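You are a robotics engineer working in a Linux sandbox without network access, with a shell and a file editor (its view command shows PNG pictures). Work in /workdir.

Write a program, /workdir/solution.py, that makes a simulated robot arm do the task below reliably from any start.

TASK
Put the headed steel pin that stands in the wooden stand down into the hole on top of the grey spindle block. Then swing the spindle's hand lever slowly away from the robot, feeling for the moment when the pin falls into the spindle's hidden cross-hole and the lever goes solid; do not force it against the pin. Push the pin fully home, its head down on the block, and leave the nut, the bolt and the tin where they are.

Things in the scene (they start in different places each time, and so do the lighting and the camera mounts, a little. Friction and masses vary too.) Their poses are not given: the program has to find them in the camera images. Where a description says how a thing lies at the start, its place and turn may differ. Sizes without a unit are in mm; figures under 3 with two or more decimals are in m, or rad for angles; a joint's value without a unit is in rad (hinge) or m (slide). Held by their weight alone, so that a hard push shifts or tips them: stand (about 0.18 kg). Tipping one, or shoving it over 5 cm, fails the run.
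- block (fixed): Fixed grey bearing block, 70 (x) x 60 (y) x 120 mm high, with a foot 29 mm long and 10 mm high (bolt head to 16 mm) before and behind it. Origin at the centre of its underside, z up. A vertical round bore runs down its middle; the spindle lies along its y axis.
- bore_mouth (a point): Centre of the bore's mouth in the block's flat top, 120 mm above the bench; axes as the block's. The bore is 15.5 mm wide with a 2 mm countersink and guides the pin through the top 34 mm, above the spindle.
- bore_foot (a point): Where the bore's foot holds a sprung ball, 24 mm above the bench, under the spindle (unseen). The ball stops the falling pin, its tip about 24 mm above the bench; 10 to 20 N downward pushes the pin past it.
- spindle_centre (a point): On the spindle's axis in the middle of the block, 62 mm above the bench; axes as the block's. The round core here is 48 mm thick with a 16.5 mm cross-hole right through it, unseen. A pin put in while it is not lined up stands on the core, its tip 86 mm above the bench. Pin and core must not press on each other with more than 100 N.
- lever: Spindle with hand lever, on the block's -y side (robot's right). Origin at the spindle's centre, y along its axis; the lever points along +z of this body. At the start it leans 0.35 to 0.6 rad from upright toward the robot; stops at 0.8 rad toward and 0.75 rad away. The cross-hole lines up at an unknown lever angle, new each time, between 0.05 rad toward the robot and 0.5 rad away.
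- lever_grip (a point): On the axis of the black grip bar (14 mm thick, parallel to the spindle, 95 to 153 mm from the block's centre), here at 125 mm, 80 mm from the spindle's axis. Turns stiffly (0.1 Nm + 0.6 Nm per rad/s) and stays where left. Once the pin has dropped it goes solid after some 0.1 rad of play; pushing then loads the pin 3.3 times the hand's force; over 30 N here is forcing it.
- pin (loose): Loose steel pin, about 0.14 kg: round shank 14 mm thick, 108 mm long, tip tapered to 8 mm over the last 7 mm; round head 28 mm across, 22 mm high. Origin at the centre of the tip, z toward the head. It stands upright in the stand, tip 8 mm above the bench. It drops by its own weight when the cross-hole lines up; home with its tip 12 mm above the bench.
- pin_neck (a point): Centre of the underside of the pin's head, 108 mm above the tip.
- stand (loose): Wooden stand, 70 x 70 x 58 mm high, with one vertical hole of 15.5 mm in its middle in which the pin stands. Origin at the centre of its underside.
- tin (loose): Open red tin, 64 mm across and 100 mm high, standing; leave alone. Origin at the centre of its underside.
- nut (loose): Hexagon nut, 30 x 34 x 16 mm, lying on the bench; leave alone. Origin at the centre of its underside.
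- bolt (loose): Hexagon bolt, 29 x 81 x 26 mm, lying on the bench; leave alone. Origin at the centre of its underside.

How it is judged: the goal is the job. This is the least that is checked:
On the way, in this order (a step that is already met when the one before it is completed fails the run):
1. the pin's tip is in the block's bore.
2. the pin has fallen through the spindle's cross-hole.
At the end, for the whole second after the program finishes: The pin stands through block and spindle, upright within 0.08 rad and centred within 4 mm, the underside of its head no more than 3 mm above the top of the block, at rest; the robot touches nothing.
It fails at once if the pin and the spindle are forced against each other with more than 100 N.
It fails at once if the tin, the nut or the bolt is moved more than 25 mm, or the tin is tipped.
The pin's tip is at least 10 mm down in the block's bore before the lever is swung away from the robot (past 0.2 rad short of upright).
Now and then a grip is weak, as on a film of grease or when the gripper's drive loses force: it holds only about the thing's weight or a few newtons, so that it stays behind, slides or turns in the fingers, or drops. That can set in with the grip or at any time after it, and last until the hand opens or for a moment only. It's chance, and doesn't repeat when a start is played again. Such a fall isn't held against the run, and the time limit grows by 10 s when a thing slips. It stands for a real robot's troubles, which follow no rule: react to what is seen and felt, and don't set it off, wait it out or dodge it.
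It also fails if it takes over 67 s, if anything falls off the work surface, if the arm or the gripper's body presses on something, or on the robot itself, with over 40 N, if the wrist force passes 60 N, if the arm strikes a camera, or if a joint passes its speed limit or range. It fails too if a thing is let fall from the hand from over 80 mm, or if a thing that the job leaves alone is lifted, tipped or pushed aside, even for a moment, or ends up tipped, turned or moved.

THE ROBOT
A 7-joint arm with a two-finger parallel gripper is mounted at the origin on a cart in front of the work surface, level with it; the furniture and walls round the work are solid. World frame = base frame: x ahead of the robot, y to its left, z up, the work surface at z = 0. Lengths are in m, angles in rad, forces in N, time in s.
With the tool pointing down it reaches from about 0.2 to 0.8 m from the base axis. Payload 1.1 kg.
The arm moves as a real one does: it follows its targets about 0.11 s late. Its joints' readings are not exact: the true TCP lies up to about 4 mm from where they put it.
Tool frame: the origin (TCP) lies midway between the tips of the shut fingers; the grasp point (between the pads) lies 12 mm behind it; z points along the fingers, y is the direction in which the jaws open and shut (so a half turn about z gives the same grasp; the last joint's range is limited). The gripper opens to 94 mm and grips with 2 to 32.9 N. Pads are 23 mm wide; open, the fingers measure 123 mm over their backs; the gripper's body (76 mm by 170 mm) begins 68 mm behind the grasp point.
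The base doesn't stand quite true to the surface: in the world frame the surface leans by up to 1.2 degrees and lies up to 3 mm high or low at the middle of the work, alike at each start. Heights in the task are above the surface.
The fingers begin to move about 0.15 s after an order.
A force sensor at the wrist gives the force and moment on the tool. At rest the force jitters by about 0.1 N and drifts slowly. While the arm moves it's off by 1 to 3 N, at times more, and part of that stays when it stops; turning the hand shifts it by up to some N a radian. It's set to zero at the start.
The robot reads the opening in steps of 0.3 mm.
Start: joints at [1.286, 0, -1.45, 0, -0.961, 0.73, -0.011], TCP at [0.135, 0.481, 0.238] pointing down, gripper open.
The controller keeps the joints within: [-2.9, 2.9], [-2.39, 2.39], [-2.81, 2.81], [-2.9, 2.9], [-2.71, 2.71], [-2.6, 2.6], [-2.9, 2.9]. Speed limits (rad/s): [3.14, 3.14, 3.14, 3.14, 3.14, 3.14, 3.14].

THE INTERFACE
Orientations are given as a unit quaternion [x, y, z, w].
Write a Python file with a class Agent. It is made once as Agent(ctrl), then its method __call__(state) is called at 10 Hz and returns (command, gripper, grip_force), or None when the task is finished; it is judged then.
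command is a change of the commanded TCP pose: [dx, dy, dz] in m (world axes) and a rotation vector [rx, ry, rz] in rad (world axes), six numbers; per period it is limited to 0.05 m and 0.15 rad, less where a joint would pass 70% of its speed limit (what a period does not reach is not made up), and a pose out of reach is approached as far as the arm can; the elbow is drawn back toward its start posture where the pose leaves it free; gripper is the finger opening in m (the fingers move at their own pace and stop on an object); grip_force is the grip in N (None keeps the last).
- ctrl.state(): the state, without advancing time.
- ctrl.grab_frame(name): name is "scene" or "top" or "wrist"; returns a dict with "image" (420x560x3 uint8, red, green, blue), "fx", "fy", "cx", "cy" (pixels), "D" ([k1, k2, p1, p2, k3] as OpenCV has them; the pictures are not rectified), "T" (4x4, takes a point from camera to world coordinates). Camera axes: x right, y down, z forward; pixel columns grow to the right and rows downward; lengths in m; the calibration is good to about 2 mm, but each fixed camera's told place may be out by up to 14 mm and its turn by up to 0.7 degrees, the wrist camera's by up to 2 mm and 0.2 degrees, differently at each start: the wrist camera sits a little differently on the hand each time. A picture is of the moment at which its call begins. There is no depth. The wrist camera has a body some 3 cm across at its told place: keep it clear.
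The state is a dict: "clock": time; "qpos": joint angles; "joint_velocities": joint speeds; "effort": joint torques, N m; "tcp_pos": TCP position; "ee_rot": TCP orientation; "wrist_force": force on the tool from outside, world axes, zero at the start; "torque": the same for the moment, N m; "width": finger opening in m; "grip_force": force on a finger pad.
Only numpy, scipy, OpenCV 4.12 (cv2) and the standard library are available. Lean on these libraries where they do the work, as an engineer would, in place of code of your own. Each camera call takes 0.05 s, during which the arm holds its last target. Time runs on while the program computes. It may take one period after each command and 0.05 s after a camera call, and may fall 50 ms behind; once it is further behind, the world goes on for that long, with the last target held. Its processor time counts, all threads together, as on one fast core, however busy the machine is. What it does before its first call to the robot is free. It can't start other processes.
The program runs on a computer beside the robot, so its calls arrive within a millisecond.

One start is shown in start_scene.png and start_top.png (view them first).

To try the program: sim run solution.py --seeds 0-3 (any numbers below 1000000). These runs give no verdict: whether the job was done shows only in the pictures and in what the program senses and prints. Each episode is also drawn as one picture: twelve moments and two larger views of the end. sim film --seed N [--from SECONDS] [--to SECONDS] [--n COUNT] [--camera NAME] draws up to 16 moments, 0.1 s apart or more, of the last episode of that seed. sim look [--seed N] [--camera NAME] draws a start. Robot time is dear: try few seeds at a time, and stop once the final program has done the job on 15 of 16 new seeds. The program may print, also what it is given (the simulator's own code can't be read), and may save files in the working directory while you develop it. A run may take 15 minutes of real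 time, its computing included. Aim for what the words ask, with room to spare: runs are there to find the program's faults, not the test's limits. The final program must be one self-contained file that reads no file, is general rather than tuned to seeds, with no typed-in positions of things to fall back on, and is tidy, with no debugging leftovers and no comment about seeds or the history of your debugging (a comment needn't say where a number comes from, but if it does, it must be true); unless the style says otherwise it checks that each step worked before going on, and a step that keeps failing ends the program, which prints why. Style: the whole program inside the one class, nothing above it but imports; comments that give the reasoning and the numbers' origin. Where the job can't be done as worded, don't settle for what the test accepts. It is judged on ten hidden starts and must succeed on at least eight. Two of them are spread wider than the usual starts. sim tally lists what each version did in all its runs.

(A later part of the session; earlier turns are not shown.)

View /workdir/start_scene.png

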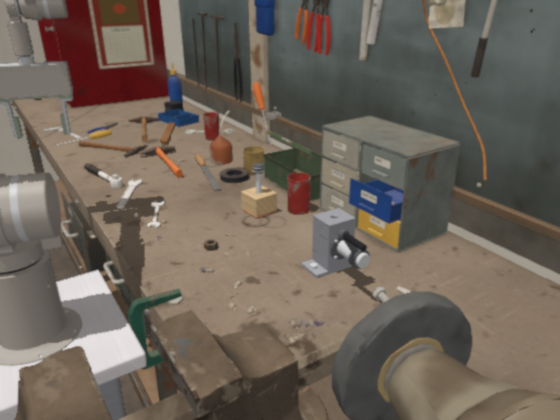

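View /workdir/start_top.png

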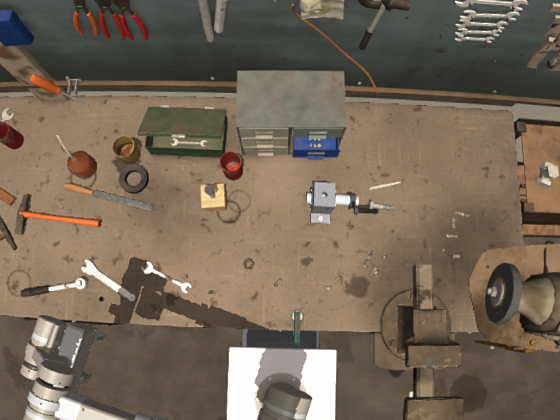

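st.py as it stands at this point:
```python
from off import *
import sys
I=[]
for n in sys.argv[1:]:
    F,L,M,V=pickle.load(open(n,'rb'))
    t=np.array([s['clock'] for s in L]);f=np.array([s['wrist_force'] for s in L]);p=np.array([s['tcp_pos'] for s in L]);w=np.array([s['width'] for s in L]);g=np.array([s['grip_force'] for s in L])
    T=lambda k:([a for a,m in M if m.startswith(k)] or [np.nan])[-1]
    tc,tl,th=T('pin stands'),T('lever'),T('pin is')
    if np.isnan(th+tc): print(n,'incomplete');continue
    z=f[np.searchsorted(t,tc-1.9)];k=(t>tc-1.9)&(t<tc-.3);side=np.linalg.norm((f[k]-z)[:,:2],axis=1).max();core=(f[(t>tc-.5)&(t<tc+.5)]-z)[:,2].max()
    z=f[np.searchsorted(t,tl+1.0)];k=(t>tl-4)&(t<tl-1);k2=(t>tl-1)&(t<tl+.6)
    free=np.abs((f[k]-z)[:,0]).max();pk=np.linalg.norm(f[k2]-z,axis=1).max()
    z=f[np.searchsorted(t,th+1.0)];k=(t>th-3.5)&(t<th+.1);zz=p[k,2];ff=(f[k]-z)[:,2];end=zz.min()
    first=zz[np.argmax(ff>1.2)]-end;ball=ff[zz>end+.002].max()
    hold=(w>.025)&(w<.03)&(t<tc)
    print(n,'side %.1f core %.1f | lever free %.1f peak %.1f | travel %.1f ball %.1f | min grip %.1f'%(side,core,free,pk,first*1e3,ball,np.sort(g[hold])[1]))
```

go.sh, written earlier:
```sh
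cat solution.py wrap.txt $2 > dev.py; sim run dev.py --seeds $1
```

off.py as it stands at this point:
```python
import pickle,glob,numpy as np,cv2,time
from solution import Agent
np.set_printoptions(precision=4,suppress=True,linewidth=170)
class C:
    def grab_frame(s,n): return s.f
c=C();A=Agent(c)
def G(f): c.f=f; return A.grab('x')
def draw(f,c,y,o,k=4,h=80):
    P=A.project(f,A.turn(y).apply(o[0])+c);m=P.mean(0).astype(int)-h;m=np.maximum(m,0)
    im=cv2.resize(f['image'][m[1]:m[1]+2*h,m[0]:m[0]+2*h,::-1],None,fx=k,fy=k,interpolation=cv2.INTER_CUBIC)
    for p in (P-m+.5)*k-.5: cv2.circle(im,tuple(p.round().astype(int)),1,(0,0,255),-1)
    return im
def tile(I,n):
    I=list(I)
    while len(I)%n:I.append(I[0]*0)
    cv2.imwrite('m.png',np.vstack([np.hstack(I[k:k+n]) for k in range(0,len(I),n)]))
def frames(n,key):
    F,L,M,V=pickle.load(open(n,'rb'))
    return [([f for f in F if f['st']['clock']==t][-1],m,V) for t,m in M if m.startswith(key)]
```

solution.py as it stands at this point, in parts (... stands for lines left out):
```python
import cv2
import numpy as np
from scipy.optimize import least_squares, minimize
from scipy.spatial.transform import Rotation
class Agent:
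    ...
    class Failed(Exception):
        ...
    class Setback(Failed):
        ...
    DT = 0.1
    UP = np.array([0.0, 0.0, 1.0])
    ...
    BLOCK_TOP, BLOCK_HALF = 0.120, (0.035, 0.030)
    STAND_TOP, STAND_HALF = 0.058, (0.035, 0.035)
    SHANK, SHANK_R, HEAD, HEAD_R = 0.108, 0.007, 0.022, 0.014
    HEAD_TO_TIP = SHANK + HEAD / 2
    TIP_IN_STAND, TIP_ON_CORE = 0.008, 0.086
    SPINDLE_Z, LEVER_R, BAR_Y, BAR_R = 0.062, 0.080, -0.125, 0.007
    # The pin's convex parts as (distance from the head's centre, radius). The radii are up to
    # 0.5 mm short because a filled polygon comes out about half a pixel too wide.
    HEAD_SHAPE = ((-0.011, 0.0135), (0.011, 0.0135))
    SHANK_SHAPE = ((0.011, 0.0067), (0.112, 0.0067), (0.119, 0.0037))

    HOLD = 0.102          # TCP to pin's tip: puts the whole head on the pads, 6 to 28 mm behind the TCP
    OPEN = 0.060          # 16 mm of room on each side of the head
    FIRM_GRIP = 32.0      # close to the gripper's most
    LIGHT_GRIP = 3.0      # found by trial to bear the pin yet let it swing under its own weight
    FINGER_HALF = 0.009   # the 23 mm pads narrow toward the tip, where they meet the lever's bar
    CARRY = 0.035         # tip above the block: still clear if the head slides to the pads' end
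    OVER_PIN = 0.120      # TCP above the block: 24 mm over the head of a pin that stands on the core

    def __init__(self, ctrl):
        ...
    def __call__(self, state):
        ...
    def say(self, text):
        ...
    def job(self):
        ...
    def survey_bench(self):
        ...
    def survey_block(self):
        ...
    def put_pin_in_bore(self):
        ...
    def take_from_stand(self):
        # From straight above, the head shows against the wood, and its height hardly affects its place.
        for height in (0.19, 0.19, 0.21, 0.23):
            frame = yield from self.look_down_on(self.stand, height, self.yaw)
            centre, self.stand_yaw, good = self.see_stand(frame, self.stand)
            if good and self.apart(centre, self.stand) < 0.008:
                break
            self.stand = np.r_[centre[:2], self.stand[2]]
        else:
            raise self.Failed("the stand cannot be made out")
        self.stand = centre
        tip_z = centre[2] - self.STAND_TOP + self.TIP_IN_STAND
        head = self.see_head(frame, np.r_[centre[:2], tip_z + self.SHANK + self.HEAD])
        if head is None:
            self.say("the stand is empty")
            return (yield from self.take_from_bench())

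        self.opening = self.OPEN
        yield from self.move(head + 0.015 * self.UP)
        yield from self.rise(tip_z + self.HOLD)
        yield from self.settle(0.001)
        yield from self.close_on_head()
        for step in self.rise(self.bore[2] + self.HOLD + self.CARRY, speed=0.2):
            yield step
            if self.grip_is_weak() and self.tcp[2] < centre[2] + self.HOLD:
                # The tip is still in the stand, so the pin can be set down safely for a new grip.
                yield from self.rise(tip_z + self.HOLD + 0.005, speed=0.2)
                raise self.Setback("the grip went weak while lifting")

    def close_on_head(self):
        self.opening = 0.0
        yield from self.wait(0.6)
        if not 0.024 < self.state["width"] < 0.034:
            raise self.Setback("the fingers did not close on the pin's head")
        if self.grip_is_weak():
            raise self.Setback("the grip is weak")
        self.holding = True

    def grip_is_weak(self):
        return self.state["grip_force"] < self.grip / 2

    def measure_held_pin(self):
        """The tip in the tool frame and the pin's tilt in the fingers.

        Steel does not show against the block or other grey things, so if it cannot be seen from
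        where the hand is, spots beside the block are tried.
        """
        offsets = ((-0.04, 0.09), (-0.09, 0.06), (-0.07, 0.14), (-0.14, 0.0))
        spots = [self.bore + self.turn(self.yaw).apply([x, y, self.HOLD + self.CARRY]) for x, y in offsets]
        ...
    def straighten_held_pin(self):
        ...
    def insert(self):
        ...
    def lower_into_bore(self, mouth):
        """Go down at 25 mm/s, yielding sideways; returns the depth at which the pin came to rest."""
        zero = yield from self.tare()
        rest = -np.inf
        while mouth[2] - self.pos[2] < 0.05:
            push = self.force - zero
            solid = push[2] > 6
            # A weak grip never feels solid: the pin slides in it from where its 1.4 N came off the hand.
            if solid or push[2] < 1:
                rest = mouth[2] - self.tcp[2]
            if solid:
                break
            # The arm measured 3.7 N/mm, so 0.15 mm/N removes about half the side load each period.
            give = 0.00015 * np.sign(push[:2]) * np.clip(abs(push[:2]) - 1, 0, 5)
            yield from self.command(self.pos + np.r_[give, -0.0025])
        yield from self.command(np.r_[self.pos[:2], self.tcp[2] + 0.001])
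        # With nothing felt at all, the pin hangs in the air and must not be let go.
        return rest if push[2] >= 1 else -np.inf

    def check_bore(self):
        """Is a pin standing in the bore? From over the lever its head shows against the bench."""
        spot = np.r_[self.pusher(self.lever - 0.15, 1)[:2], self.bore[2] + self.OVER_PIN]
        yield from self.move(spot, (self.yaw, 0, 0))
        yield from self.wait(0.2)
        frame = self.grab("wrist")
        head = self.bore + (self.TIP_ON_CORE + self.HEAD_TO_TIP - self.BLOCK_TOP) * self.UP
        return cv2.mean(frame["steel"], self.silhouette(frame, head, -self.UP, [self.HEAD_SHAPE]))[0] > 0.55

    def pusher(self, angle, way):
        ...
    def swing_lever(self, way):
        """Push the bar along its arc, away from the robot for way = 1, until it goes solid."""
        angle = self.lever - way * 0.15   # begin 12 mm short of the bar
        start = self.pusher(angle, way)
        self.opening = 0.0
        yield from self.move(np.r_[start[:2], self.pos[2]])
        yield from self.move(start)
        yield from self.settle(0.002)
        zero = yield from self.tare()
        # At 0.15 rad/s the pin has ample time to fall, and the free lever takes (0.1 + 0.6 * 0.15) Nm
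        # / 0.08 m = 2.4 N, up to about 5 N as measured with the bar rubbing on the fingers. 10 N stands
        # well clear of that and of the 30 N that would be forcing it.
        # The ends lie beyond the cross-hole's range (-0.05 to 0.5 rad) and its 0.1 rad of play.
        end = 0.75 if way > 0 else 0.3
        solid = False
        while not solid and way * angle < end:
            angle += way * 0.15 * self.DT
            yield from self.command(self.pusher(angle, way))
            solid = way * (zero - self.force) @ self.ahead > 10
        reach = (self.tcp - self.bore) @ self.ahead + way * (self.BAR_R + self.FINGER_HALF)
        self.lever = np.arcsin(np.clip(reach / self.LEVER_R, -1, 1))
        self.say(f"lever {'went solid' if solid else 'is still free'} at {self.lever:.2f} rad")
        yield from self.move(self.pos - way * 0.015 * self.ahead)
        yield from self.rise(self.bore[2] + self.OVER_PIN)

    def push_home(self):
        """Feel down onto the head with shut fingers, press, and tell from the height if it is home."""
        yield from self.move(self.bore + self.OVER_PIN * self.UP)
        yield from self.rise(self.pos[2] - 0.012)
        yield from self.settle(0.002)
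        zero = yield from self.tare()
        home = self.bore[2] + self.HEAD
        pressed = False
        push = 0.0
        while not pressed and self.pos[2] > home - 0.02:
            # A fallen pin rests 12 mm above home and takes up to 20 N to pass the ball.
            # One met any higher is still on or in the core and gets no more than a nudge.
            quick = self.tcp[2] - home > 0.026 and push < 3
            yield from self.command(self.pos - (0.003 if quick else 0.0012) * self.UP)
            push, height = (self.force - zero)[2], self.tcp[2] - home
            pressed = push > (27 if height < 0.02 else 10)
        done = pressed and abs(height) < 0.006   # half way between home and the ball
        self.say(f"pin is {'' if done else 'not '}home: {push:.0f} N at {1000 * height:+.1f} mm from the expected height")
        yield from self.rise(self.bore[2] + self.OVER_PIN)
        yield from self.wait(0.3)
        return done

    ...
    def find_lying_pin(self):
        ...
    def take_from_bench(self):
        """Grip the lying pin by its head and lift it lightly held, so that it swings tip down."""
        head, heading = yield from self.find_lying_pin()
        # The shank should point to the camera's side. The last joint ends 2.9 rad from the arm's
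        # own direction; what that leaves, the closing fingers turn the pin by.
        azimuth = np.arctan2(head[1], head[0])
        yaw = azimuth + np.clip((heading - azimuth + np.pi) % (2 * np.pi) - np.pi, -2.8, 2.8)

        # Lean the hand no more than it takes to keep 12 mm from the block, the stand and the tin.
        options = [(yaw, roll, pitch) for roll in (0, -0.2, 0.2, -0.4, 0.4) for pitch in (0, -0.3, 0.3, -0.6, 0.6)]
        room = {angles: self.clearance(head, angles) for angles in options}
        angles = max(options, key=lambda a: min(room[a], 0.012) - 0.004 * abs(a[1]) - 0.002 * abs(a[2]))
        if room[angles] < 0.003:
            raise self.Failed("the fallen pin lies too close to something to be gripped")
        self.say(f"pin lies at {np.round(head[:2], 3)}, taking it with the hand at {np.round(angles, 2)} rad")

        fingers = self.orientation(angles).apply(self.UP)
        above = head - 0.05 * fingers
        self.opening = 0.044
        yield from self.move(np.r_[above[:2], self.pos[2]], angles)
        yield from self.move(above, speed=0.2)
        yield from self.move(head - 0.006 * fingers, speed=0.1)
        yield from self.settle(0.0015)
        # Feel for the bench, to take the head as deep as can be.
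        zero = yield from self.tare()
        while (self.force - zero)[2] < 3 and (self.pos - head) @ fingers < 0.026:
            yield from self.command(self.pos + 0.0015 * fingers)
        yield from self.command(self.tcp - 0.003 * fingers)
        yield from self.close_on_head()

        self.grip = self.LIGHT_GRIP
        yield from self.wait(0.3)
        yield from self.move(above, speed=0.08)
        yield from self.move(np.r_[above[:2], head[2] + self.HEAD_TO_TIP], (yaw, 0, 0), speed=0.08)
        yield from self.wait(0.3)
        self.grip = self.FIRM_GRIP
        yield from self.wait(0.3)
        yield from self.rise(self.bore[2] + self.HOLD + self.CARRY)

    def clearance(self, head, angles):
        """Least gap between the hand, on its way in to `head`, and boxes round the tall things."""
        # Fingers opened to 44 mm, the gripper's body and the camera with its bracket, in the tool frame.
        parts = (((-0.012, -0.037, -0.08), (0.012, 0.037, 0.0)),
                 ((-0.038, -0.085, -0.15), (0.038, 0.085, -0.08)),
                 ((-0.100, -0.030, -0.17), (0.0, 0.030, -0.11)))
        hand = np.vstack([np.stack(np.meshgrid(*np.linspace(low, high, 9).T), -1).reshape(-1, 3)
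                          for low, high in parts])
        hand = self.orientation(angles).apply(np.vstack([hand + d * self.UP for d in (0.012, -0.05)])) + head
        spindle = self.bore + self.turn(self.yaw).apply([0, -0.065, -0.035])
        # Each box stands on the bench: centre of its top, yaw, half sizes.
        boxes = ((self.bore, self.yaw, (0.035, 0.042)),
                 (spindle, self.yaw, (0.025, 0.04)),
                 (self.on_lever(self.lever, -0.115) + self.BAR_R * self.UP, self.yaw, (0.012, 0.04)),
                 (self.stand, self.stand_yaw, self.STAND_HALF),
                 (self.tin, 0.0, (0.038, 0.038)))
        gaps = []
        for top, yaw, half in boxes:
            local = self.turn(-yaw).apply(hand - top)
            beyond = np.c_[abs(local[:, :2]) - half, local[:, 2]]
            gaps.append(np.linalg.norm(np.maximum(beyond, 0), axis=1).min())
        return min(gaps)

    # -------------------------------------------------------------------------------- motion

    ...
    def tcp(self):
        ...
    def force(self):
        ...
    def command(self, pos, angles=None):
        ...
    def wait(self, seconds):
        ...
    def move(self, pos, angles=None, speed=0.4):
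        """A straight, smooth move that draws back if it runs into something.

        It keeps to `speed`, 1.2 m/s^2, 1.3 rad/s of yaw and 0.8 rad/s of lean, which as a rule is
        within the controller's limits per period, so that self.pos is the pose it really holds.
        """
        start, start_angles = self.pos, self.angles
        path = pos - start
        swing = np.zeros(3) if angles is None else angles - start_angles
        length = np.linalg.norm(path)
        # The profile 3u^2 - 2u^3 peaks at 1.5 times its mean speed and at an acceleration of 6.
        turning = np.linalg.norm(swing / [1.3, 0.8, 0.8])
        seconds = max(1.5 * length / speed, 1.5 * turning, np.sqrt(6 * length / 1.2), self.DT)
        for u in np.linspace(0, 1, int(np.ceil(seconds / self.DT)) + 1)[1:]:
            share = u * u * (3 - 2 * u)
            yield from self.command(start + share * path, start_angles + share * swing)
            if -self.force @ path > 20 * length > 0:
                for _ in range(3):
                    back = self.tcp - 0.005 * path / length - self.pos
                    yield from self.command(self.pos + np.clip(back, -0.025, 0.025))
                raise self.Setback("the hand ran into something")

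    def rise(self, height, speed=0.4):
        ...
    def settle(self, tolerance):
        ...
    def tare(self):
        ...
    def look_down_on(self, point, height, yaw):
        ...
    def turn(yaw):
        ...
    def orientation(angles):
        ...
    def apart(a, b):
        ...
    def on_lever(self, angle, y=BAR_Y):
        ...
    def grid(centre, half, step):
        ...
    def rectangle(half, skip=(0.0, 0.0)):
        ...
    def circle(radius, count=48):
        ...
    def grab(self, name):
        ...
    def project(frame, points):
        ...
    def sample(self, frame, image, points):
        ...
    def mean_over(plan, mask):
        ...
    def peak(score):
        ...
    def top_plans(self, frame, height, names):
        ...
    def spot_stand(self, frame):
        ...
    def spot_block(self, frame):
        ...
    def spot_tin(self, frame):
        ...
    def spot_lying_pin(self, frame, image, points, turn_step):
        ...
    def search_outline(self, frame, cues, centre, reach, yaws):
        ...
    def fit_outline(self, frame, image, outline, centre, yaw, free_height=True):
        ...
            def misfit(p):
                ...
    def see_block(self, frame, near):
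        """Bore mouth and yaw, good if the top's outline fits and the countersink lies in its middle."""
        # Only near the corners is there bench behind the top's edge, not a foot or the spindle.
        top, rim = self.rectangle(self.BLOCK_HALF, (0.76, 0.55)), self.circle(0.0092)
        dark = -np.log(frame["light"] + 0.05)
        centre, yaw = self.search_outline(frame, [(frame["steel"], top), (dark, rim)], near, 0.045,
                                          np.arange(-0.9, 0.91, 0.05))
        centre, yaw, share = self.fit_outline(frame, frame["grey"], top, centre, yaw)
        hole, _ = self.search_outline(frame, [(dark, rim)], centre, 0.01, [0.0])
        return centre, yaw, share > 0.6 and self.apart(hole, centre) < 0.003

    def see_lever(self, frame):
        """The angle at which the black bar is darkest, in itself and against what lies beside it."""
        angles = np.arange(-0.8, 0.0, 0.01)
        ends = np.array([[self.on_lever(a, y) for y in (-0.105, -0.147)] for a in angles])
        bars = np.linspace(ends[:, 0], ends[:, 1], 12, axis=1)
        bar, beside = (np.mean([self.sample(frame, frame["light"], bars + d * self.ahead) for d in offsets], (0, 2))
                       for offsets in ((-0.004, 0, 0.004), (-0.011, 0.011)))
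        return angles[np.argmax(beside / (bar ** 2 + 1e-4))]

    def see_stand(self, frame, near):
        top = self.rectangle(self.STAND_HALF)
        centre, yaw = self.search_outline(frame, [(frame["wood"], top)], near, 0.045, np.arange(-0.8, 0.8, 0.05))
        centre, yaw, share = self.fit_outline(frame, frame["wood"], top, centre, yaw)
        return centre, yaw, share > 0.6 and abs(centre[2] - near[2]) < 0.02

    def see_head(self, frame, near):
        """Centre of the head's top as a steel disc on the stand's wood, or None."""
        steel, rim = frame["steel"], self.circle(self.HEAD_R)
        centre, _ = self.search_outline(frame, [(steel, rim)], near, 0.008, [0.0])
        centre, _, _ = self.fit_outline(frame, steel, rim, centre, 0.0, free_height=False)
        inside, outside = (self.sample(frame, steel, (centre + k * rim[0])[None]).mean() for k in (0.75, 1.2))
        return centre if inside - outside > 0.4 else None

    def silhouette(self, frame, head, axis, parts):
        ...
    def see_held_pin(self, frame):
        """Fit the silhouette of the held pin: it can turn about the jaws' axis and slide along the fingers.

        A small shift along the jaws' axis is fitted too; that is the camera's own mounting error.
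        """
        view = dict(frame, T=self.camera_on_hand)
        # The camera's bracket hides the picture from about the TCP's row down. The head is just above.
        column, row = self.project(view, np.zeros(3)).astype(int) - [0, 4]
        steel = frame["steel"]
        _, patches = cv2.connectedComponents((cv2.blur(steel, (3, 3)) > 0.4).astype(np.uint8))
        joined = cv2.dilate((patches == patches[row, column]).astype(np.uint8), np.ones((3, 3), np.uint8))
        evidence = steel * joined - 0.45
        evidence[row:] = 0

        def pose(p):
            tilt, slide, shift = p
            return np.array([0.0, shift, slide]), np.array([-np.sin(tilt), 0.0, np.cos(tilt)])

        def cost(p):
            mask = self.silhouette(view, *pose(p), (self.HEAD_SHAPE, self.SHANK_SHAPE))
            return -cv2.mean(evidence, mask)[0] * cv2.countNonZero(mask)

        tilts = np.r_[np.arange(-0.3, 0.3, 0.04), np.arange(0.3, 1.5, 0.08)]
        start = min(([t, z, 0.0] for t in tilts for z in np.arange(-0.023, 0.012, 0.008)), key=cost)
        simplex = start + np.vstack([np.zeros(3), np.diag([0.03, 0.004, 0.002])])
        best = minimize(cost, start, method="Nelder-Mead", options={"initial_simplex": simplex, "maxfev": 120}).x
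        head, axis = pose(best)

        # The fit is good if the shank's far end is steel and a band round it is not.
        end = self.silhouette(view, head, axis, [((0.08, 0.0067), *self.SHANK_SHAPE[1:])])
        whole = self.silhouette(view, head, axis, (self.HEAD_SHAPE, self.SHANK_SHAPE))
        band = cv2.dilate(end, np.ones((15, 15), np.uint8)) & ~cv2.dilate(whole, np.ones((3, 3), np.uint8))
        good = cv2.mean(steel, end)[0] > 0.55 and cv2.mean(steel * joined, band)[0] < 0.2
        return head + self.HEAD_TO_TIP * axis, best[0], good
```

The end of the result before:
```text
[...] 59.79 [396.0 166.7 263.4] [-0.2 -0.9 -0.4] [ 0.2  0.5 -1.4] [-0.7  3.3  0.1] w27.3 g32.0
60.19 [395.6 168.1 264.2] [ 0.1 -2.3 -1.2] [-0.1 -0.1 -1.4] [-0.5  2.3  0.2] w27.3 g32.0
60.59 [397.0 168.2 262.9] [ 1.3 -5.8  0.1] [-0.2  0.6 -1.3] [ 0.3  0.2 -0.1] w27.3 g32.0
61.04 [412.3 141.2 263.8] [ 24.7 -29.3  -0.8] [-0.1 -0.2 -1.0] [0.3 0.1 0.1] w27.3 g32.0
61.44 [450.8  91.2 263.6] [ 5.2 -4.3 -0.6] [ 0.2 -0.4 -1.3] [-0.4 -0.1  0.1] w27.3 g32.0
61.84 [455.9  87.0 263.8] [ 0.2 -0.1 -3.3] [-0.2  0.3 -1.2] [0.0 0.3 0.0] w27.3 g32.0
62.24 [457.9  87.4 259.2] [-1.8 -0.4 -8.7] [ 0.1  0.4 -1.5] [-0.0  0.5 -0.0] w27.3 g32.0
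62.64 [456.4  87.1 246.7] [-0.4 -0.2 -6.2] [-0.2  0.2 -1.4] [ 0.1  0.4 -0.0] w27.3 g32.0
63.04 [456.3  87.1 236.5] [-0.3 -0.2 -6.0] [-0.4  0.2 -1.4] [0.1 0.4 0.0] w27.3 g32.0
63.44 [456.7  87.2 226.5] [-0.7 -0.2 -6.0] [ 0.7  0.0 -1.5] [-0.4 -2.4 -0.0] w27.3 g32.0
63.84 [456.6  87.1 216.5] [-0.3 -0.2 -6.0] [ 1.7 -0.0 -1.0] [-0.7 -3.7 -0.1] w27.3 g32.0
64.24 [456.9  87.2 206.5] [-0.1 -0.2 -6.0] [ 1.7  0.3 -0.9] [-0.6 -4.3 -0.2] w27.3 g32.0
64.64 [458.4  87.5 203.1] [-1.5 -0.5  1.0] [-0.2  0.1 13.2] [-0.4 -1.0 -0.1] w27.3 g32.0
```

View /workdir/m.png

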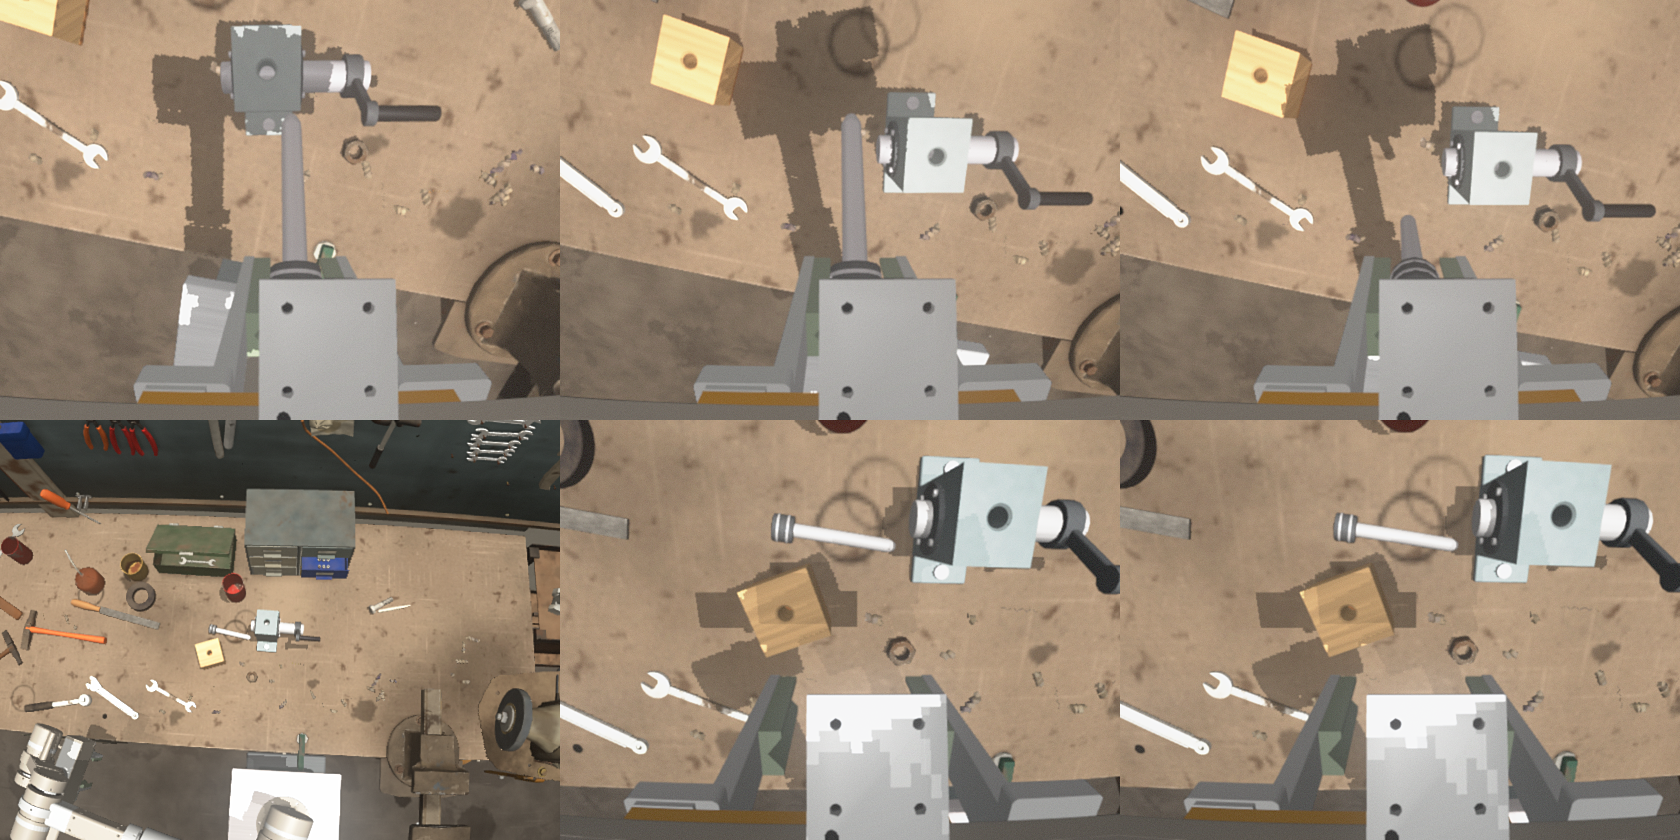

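```bash
cd /workdir; python3 - <<'E'
s=open('solution.py').read()
a=s.index('    def close_on_head');b=s.index('    def grip_is_weak')
s=s[:a]+'''    def close_on_head(self):
        for _ in range(3):
            self.opening = 0.0
            yield from self.wait(0.6)
            if not 0.024 < self.state["width"] < 0.034:
                raise self.Setback("the fingers did not close on the pin's head")
            if not self.grip_is_weak():
                self.holding = True
                return
            self.say("the grip is weak, gripping again")
            self.opening = self.OPEN_ON_BENCH
            yield from self.wait(0.5)
        raise self.Setback("the grip stays weak")

'''+s[b:]
s=s.replace("    FIRM_GRIP =","    OPEN_ON_BENCH = 0.040  # 6 mm, to get in between things\n    FIRM_GRIP =",1)
s=s.replace("self.opening = 0.044","self.opening = self.OPEN_ON_BENCH")
s=s.replace('''        # Fingers opened to 44 mm, the gripper's body and the camera with its bracket, in the tool frame.
        parts = (((-0.012, -0.037, -0.08), (0.012, 0.037, 0.0)),''','''        # The opened fingers, the gripper's body and the camera with its bracket, in the tool frame.
        parts = (((-0.012, -0.035, -0.08), (0.012, 0.035, 0.0)),''')
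s=s.replace('''        options = [(yaw, roll, pitch) for roll in (0, -0.2, 0.2, -0.4, 0.4) for pitch in (0, -0.3, 0.3, -0.6, 0.6)]
        room = {angles: self.clearance(head, angles) for angles in options}
        angles = max(options, key=lambda a: min(room[a], 0.012) - 0.004 * abs(a[1]) - 0.002 * abs(a[2]))
        if room[angles] < 0.003:
''','''        # Pitch is tried before roll, which lifts one finger off the head's middle.
        room = {}
        for angles in product([yaw], (0, -0.2, 0.2, -0.4, 0.4), (0, -0.3, 0.3, -0.6, 0.6)):
            room[angles] = self.clearance(head, angles)
            if room[angles] > 0.012:
                break
        angles = max(room, key=room.get)
        if room[angles] < 0.001:
''')
s="from itertools import product\n\n"+s
s=s.replace('''            beyond = np.c_[abs(local[:, :2]) - half, local[:, 2]]
            gaps.append(np.linalg.norm(np.maximum(beyond, 0), axis=1).min())
        return min(gaps)''','''            beyond = np.c_[abs(local[:, :2]) - half, local[:, 2]]
            gaps.append(np.linalg.norm(np.maximum(beyond, 0), axis=1).min())
        # The tin is round, 32 mm in radius, and gets 6 mm more as only the top camera has seen it.
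        local = hand - self.tin
        beyond = np.c_[np.linalg.norm(local[:, :2], axis=1) - 0.038, local[:, 2]]
        return min(*gaps, np.linalg.norm(np.maximum(beyond, 0), axis=1).min())''')
s=s.replace('''self.STAND_HALF),
                 (self.tin, 0.0, (0.038, 0.038)))''','''self.STAND_HALF))''')
s=s.replace("on its way in to `head`, and boxes round the tall things.","on its way in to `head`, and the tall things.")
s=s.replace('''                yield from self.rise(tip_z + self.HOLD + 0.005, speed=0.2)
''','''                yield from self.rise(tip_z + self.HOLD + 0.005, speed=0.2)
                yield from self.wait(0.2)
''')
s=s.replace('''                raise self.Setback("the hand ran into something")''','''                # A setback opens the hand, which must not happen with the pin in the air.
                raise (self.Failed if self.holding else self.Setback)("the hand ran into something")''')
s=s.replace('''        top = self.rectangle(self.STAND_HALF)
        centre, yaw = self.search_outline(frame, [(frame["wood"], top)], near, 0.045, np.arange(-0.8, 0.8, 0.05))
        centre, yaw, share = self.fit_outline(frame, frame["wood"], top, centre, yaw)
''','''        """Centre and yaw of the stand's top: brighter than the bench when lit, yellower when in shadow."""
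        top, wood = self.rectangle(self.STAND_HALF), frame["wood"] + 2 * frame["yellow"]
        centre, yaw = self.search_outline(frame, [(wood, top)], near, 0.045, np.arange(-0.8, 0.8, 0.05))
        centre, yaw, share = self.fit_outline(frame, wood, top, centre, yaw)
''')
open('solution.py','w').write(s)
E
python3 - <<'E'
from off import *
from itertools import product
for n in sorted(glob.glob('d/r_*')):
    for f,m,V in frames(n,'head'):
        f=G(f);c,y,s=A.see_stand(f,V['stand']+[.02,-.02,.005]);h=A.see_head(f,c+[0,0,.08]);print(n,(c-V['stand']),s,None if h is None else h-c)
F,L,M,V=pickle.load(open('d/r_267316.pkl','rb'))
print(A.see_stand(G(F[-1]),V['stand']),V)
A.bench=A.grid([0.49, 0.06, 0], (0.28, 0.48), 0.003);t=G(F[0]);A.bore=V['bore'];A.yaw=V['yaw'];A.lever=V['lever'];A.stand,A.stand_yaw,_=A.see_stand(G(frames('d/r_267316.pkl','head')[0][0]),V['stand'])
A.tin=A.spot_tin(t)+A.bore-A.spot_block(t);print(A.tin)
print(np.array([A.clearance(np.array([.558,.252,.021]),a) for a in product([-1.74],(0,-.2,.2,-.4,.4),(0,-.3,.3,-.6,.6))]).reshape(5,5)*1e3)
E
```

```text
d/r_255972.pkl [ 0.     -0.     -0.0001] True [ 0.0007 -0.0018  0.08  ]
d/r_257989.pkl [-0.      0.      0.0001] True [-0.0005 -0.0007  0.08  ]
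d/r_258119.pkl [ 0.0001 -0.      0.0002] True [-0.0004 -0.0016  0.08  ]
d/r_259424.pkl [0.0001 0.     0.0006] True [ 0.0004 -0.0014  0.08  ]
d/r_259800.pkl [0.0011 0.0023 0.0003] True [ 0.0002 -0.0016  0.08  ]
d/r_259800.pkl [-0.      0.      0.0002] True [ 0.0015 -0.0006  0.08  ]
d/r_262091.pkl [-0.  0. -0.] True [ 0.0001 -0.002   0.08  ]
d/r_263668.pkl [-0.  0.  0.] True [ 0.0004 -0.0022  0.08  ]
d/r_267316.pkl [0.0001 0.     0.0002] True [ 0.0013 -0.0011  0.08  ]
d/r_271950.pkl [-0.     -0.     -0.0003] True [-0.0007 -0.0009  0.08  ]
d/r_272644.pkl [-0.      0.      0.0002] True [-0.0004 -0.0005  0.08  ]
d/r_282482.pkl [-0.  0. -0.] True [-0.0005 -0.0015  0.08  ]
d/r_283063.pkl [ 0.     -0.      0.0001] True [ 0.0004 -0.0007  0.08  ]
d/r_286267.pkl [-0. -0. -0.] True [-0.0002 -0.0006  0.08  ]
(array([0.4778, 0.246 , 0.0699]), np.float64(0.3371413537557377), np.True_) {'bore': array([0.5638, 0.0802, 0.1275]), 'yaw': np.float64(-0.016092904777987697), 'stand': array([0.4802, 0.2465, 0.0712]), 'lever': np.float64(-0.4999999999999998)}
[0.6958 0.1882 0.1075]
[[3.6982 2.2396 0.     1.4307 0.    ]
 [2.223  1.4739 0.     1.4974 0.    ]
 [0.     0.6008 0.     2.5847 0.    ]
 [0.     1.9593 0.     2.7819 0.    ]
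 [0.     0.     0.     0.     0.    ]]
```

```bash
cd /workdir; cat > weak.txt <<'E'

Base2=Agent
class Agent(Base2):
    """slack grip from mid-carry on, and a first swing cut short"""
    first=True;done=False
    def __call__(s,st):
        r=Base2.__call__(s,st)
        if r is None: return r
        if s.holding and s.apart(st['tcp_pos'],s.stand)>.04: return r[0],r[1],2.0
        return r
    def swing_lever(s,way):
        s.cut=s.first;s.first=False;s.n=0
        yield from Base2.swing_lever(s,way);s.cut=False
    cut=False
    @property
    def force(s):
        f=np.array(s.state['wrist_force'])
        if s.cut and s.pos[2]<.15 and (s.tcp-s.bore)@s.ahead>-.028 and s.n<1:
            s.n+=1;f=f-12*s.ahead
        return f
E
sh go.sh 15 drop.txt; sh go.sh 16 weak.txt
```

```text
seed 15: ran (60.09 s, 4.24 s of it while the program computed)
  peaks (forces smoothed over 0.04 s; joint_speed as a share of its limit): {'wrist_N': 32.67, 'joint_speed': 0.42}
  printed:
    [  2.4 s] bore at [0.564 0.08  0.127], yaw -0.02, lever at -0.50 rad
    [  7.7 s] held [0.0021 0.0023 0.104 ] -0.018 True
    DROP 0.13 [0.4971 0.2095 0.2652]
    [  8.7 s] the pin slipped out of the fingers
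    [ 13.0 s] lying 0.76 [0.5678 0.2537 0.01  ] -1.79
    [ 16.1 s] lying 0.84 [0.5661 0.2497 0.0174] -1.81
    [ 17.8 s] lying 0.83 [0.5661 0.2497 0.0174] -1.81
    [ 17.8 s] pin lies at [0.566 0.25 ], taking it with the hand at [-1.81  0.    0.  ] rad
    [ 31.6 s] held [-0.0518  0.0023  0.0954] 0.450 True
    [ 33.4 s] held [-0.0513  0.0021  0.0961] 0.446 True
    [ 35.9 s] held [0.0129 0.0022 0.1062] -0.109 True
    [ 40.2 s] pin stands on the core, 34 mm down
    [ 50.2 s] lever went solid at 0.25 rad
    [ 57.7 s] pin is home: 30 N at -1.6 mm from the expected height
    d/r_267316.pkl
seed 15 drawn, picture: /workdir/pics/film_24_15.png
1 run
seed 16: ran (49.06 s, 1.31 s of it while the program computed)
  peaks (forces smoothed over 0.04 s; joint_speed as a share of its limit): {'wrist_N': 30.13, 'joint_speed': 0.27}
  printed:
    [  3.7 s] bore at [0.636 0.119 0.128], yaw 0.21, lever at -0.40 rad
    [  9.3 s] held [0.0011 0.001  0.1038] -0.009 True
    [ 14.5 s] pin stands on the core, 31 mm down
    [ 21.0 s] lever went solid at -0.14 rad
    [ 24.7 s] pin is not home: 13 N at +69.8 mm from the expected height
    [ 29.2 s] lever went solid at -0.16 rad
    [ 32.8 s] pin is not home: 11 N at +66.4 mm from the expected height
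    [ 39.3 s] lever went solid at 0.16 rad
    [ 46.7 s] pin is home: 27 N at -1.8 mm from the expected height
    d/r_251013.pkl
seed 16 drawn, picture: /workdir/pics/film_25_16.png
1 run
```

```bash
cd /workdir; python3 - <<'E'
s=open('solution.py').read()
s=s.replace('''        joined = cv2.dilate((patches == patches[row, column]).astype(np.uint8), np.ones((3, 3), np.uint8))
''','''        # Only steel that hangs together with what is between the fingers can be the pin.
        held = 1 + np.bincount(patches[row - 8:row, column - 4:column + 5].ravel(), minlength=2)[1:].argmax()
        joined = cv2.dilate((patches == held).astype(np.uint8), np.ones((3, 3), np.uint8))
''')
s=s.replace("angles = np.arange(-0.8, 0.0, 0.01)","angles = np.arange(-0.8, -0.2, 0.01)   # from its stop to well past where it may start")
open('solution.py','w').write(s)
t=s.replace("        good = cv2.mean(steel, end)","        print('   end %.2f band %.2f'%(cv2.mean(steel,end)[0],cv2.mean(steel*joined,band)[0]),end='')\n        good = cv2.mean(steel, end)").replace("        return centre if inside","        print('   head %.2f'%(inside-outside),end='')\n        return centre if inside").replace("        return centre, yaw, share > 0.6","        print('   share %.2f'%share,end='')\n        return centre, yaw, share > 0.6")
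open('dbg.py','w').write(t)
E
sed 's/from solution/from dbg/' off.py > off2.py; python3 - <<'E'
from off2 import *
A.camera_on_hand=np.array([[0.0002,0.9512,0.3086,-0.0835],[-1,0.0001,0.0001,0.0096],[0.0001,-0.3086,0.9512,-0.1528],[0,0,0,1]])
for n in sorted(glob.glob('d/r_*')):
    F,L,M,V=pickle.load(open(n,'rb'));print(n,end='')
    A.see_block(G(frames(n,'block')[-1][0]),V['bore'])
    f=G(frames(n,'head')[0][0]);c=A.see_stand(f,V['stand'])[0];A.see_head(f,c+[0,0,.08])
    for f,m,_ in frames(n,'held')[:1]: A.see_held_pin(G(f))
    if any(m.startswith('pin stands') for _,m in M):
        f=G(F[-1]);print('  up %.2f'%cv2.mean(f['steel'],A.silhouette(f,V['bore']+[0,0,.085],-A.UP,[A.HEAD_SHAPE]))[0],end='')
    print()
F,L=pickle.load(open(glob.glob('d/p1_*')[0],'rb'))
P=[]
for f,uv in((F[0],(342,115)),(F[1],(402,158))):
    K=np.array([[f['fx'],0,f['cx']],[0,f['fy'],f['cy']],[0,0,1]]);P.append((np.linalg.inv(f['T'])[:3],cv2.undistortPoints(np.float64([[uv]]),K,f['D'])[0].T))
X=cv2.triangulatePoints(P[0][0],P[1][0],P[0][1],P[1][1]);print('cabinet corner',X[:3,0]/X[3])
E
```

```text
d/r_251013.pkl   share 1.00   share 1.00   head 0.90   end 0.73 band 0.00  up 0.73
d/r_255972.pkl   share 0.97   share 1.00   head 1.00   end 0.93 band 0.00  up 0.80
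d/r_257989.pkl   share 0.99   share 0.99   head 0.82   end 0.81 band 0.00  up 0.74
d/r_258119.pkl   share 1.00   share 1.00   head 1.00   end 0.93 band 0.00  up 0.75
d/r_259424.pkl   share 1.00   share 0.99   head 0.80   end 0.92 band 0.00
d/r_259800.pkl   share 0.89   share 1.00   head 1.00   end 0.95 band 0.00  up 0.76
d/r_262091.pkl   share 1.00   share 1.00   head 0.97   end 0.77 band 0.01  up 0.65
d/r_263668.pkl   share 0.99   share 1.00   head 1.00   end 0.96 band 0.00
d/r_267316.pkl   share 0.97   share 1.00   head 0.88   end 0.76 band 0.00  up 0.88
d/r_271950.pkl   share 0.97   share 1.00   head 1.00   end 0.94 band 0.00
d/r_272644.pkl   share 0.97   share 1.00   head 1.00   end 0.94 band 0.00  up 0.76
d/r_282482.pkl   share 0.97   share 1.00   head 0.99   end 0.94 band 0.00
d/r_283063.pkl   share 1.00   share 1.00   head 0.92   end 0.89 band 0.00  up 0.81
d/r_286267.pkl   share 1.00   share 0.99   head 1.00   end 0.92 band 0.01  up 0.82
cabinet corner [ 0.7576 -0.1371  0.2195]
```

```bash
cd /workdir; python3 - <<'E'
s=open('solution.py').read()
s=s.replace('''        return cv2.mean(frame["steel"], self.silhouette(frame, head, -self.UP, [self.HEAD_SHAPE]))[0] > 0.55''','''        # Measured: about 0.1 on bare bench, 0.65 and more on the head.
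        return cv2.mean(frame["steel"], self.silhouette(frame, head, -self.UP, [self.HEAD_SHAPE]))[0] > 0.4''')
s=s.replace('''        yield from self.move(np.r_[start[:2], self.pos[2]])
''','''        # Leaning back, and not yawed outward, keeps the gripper's body off the furniture behind the block.
        yield from self.move(np.r_[start[:2], self.pos[2]], (min(self.yaw, 0.0), 0, -0.2))
''')
s=s.replace("yield from self.move(self.bore + self.OVER_PIN * self.UP)","yield from self.move(self.bore + self.OVER_PIN * self.UP, (self.yaw, 0, 0))")
s=s.replace("cv2.mean(steel, end)[0] > 0.55","cv2.mean(steel, end)[0] > 0.45")
open('solution.py','w').write(s)
open('dbg.py','w').write(s.replace("steel * joined - 0.45","steel * joined - 0.3").replace("(3, 3)) > 0.4)","(3, 3)) > 0.3)"))
E
python3 - <<'E'
import off,off2,glob,pickle,cv2,numpy as np
C=np.array([[0.0002,0.9512,0.3086,-0.0835],[-1,0.0001,0.0001,0.0096],[0.0001,-0.3086,0.9512,-0.1528],[0,0,0,1]])
I=[]
for n in sorted(glob.glob('d/r_*')):
    for f,m,V in off.frames(n,'held')[:1]:
        r=[]
        for o in (off,off2): o.A.camera_on_hand=C;g=o.G(f);r.append(o.A.see_held_pin(g))
        print(n,r[0][0]*1e3,r[1][0]*1e3,r[1][2],[m for t,m in pickle.load(open(n,'rb'))[2] if 'core' in m][-1:])
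        I.append(cv2.resize(np.vstack([g['image'][190:280,255:330,::-1],np.dstack([g['steel'][190:280,255:330]*255]*3).astype(np.uint8)]),None,fx=3,fy=3))
off.tile(I,7)
E
```

View /workdir/m.png

```text
d/r_251013.pkl [  0.938    1.0901 103.7757] [  1.3978   0.9814 104.0882] True ['pin stands on the core, 31 mm down']
d/r_255972.pkl [  0.942    0.9419 103.5031] [  0.9998   0.966  104.36  ] True ['pin stands on the core, 33 mm down']
d/r_257989.pkl [  1.1176   0.2552 100.8122] [ -0.0644   0.2631 100.7116] True ['pin stands on the core, 19 mm down']
d/r_258119.pkl [  1.3131   0.9407 101.7089] [  1.7049   1.1254 102.8507] True ['pin stands on the core, 32 mm down']
d/r_259424.pkl [ -4.3956   0.3074 101.2792] [ -4.8894   0.3187 101.3192] True ['the pin did not reach the core']
d/r_259800.pkl [  0.0963   0.6436 110.6371] [  0.1117   0.8736 110.9321] True ['pin stands on the core, 38 mm down']
d/r_262091.pkl [  2.8042   0.7097 107.6883] [  5.9229   0.8014 119.1483] True ['pin stands on the core, 37 mm down']
d/r_263668.pkl [  0.4499   0.1637 102.5121] [  0.2499   0.1838 102.7955] True []
d/r_267316.pkl [  1.567    2.3563 103.9032] [  1.6291   2.2234 104.4238] True ['pin stands on the core, 34 mm down']
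d/r_271950.pkl [-79.6123   0.3149  68.5761] [-80.015    0.3124  68.6622] True ['the pin did not reach the core']
d/r_272644.pkl [  1.8297   1.2541 103.3866] [  1.286    1.1973 104.2127] True ['pin stands on the core, 32 mm down']
d/r_282482.pkl [  0.0274   0.6633 105.4686] [  0.0039   0.6348 106.7953] True []
d/r_283063.pkl [  1.1461  -0.5156 103.5173] [  0.9254  -0.4852 104.3385] True ['pin stands on the core, 31 mm down']
d/r_286267.pkl [ -0.2672   0.181  103.8246] [ -1.0507   0.2471 104.1214] True ['pin stands on the core, 34 mm down']
```

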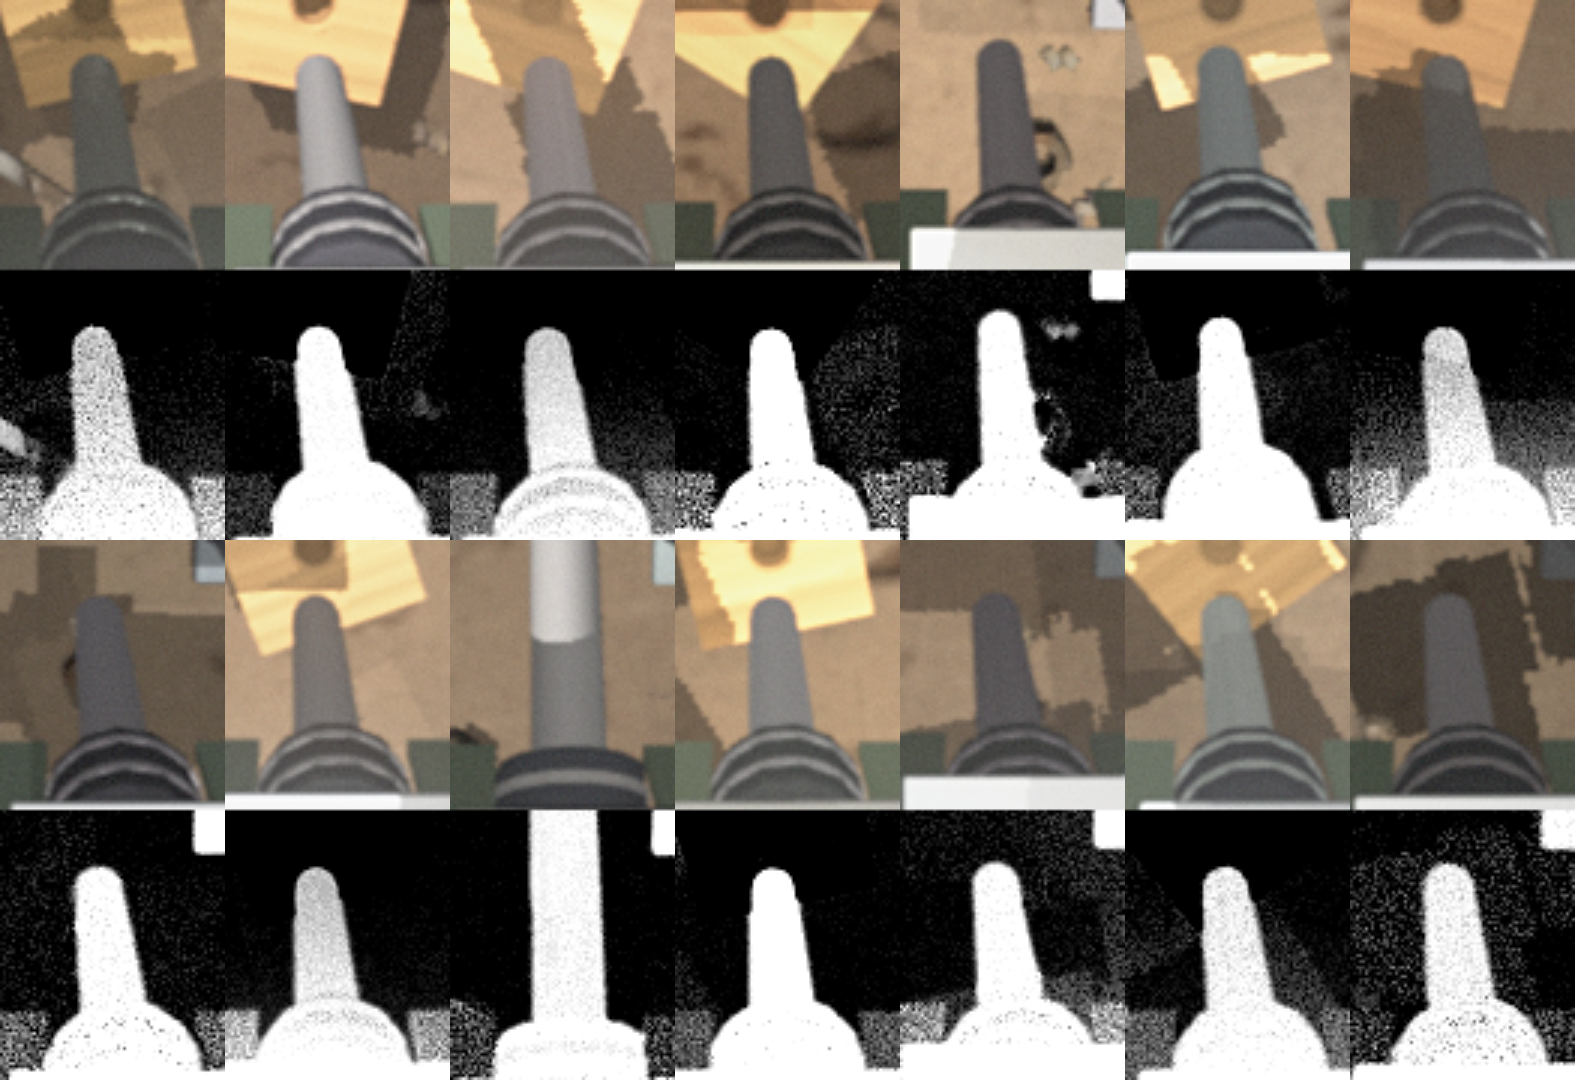

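```bash
cd /workdir; python3 - <<'E'
s=open('solution.py').read()
s=s.replace('''        while mouth[2] - self.pos[2] < 0.05:
''','''        # Even a pin held 6 mm deeper than meant meets the core 10 mm above this floor.
        while self.pos[2] > self.bore[2] + 0.052:
''')
open('solution.py','w').write(s)
E
rm d/r_*; sh go.sh 100-102; python3 st.py d/r_*
```

```text
seed 100: ran (32.87 s, 1.62 s of it while the program computed)
  peaks (forces smoothed over 0.04 s; joint_speed as a share of its limit): {'wrist_N': 30.25, 'joint_speed': 0.29}
  printed:
    [  3.6 s] bore at [0.551 0.125 0.128], yaw 0.27, lever at -0.55 rad
    [  8.8 s] held [-0.0001  0.0002  0.106 ] 0.001 True
    [ 13.3 s] pin stands on the core, 38 mm down
    [ 23.1 s] lever went solid at 0.10 rad
    [ 30.5 s] pin is home: 28 N at -1.1 mm from the expected height
    d/r_252197.pkl
seed 101: ran (32.82 s, 1.37 s of it while the program computed)
  peaks (forces smoothed over 0.04 s; joint_speed as a share of its limit): {'wrist_N': 32.11, 'joint_speed': 0.29}
  printed:
    [  2.6 s] bore at [0.588 0.079 0.127], yaw 0.13, lever at -0.49 rad
    [  9.2 s] held [0.0018 0.0006 0.1028] -0.015 True
    [ 13.8 s] pin stands on the core, 30 mm down
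    [ 22.9 s] lever went solid at 0.08 rad
    [ 30.4 s] pin is home: 29 N at -1.5 mm from the expected height
    d/r_259130.pkl
seed 102: ran (35.9 s, 1.35 s of it while the program computed)
  peaks (forces smoothed over 0.04 s; joint_speed as a share of its limit): {'wrist_N': 33.32, 'joint_speed': 0.37}
  printed:
    [  3.0 s] bore at [ 0.502 -0.099  0.122], yaw 0.02, lever at -0.37 rad
    [  9.7 s] held [0.0013 0.0011 0.1046] -0.011 True
    [ 14.7 s] pin stands on the core, 35 mm down
    [ 26.2 s] lever went solid at 0.57 rad
    [ 33.5 s] pin is home: 30 N at +0.5 mm from the expected height
    d/r_292020.pkl
seed 100 drawn, picture: /workdir/pics/film_28_100.png
seed 101 drawn, picture: /workdir/pics/film_28_101.png
seed 102 drawn, picture: /workdir/pics/film_28_102.png
3 run
d/r_252197.pkl side 0.9 core 16.4 | lever free 3.3 peak 13.9 | travel 11.6 ball 2.6 | min grip 32.0
d/r_259130.pkl side 3.2 core 15.3 | lever free 3.6 peak 13.9 | travel 12.0 ball 3.7 | min grip 31.9
d/r_292020.pkl side 1.3 core 15.4 | lever free 3.1 peak 13.0 | travel 11.2 ball 2.4 | min grip 32.0
```

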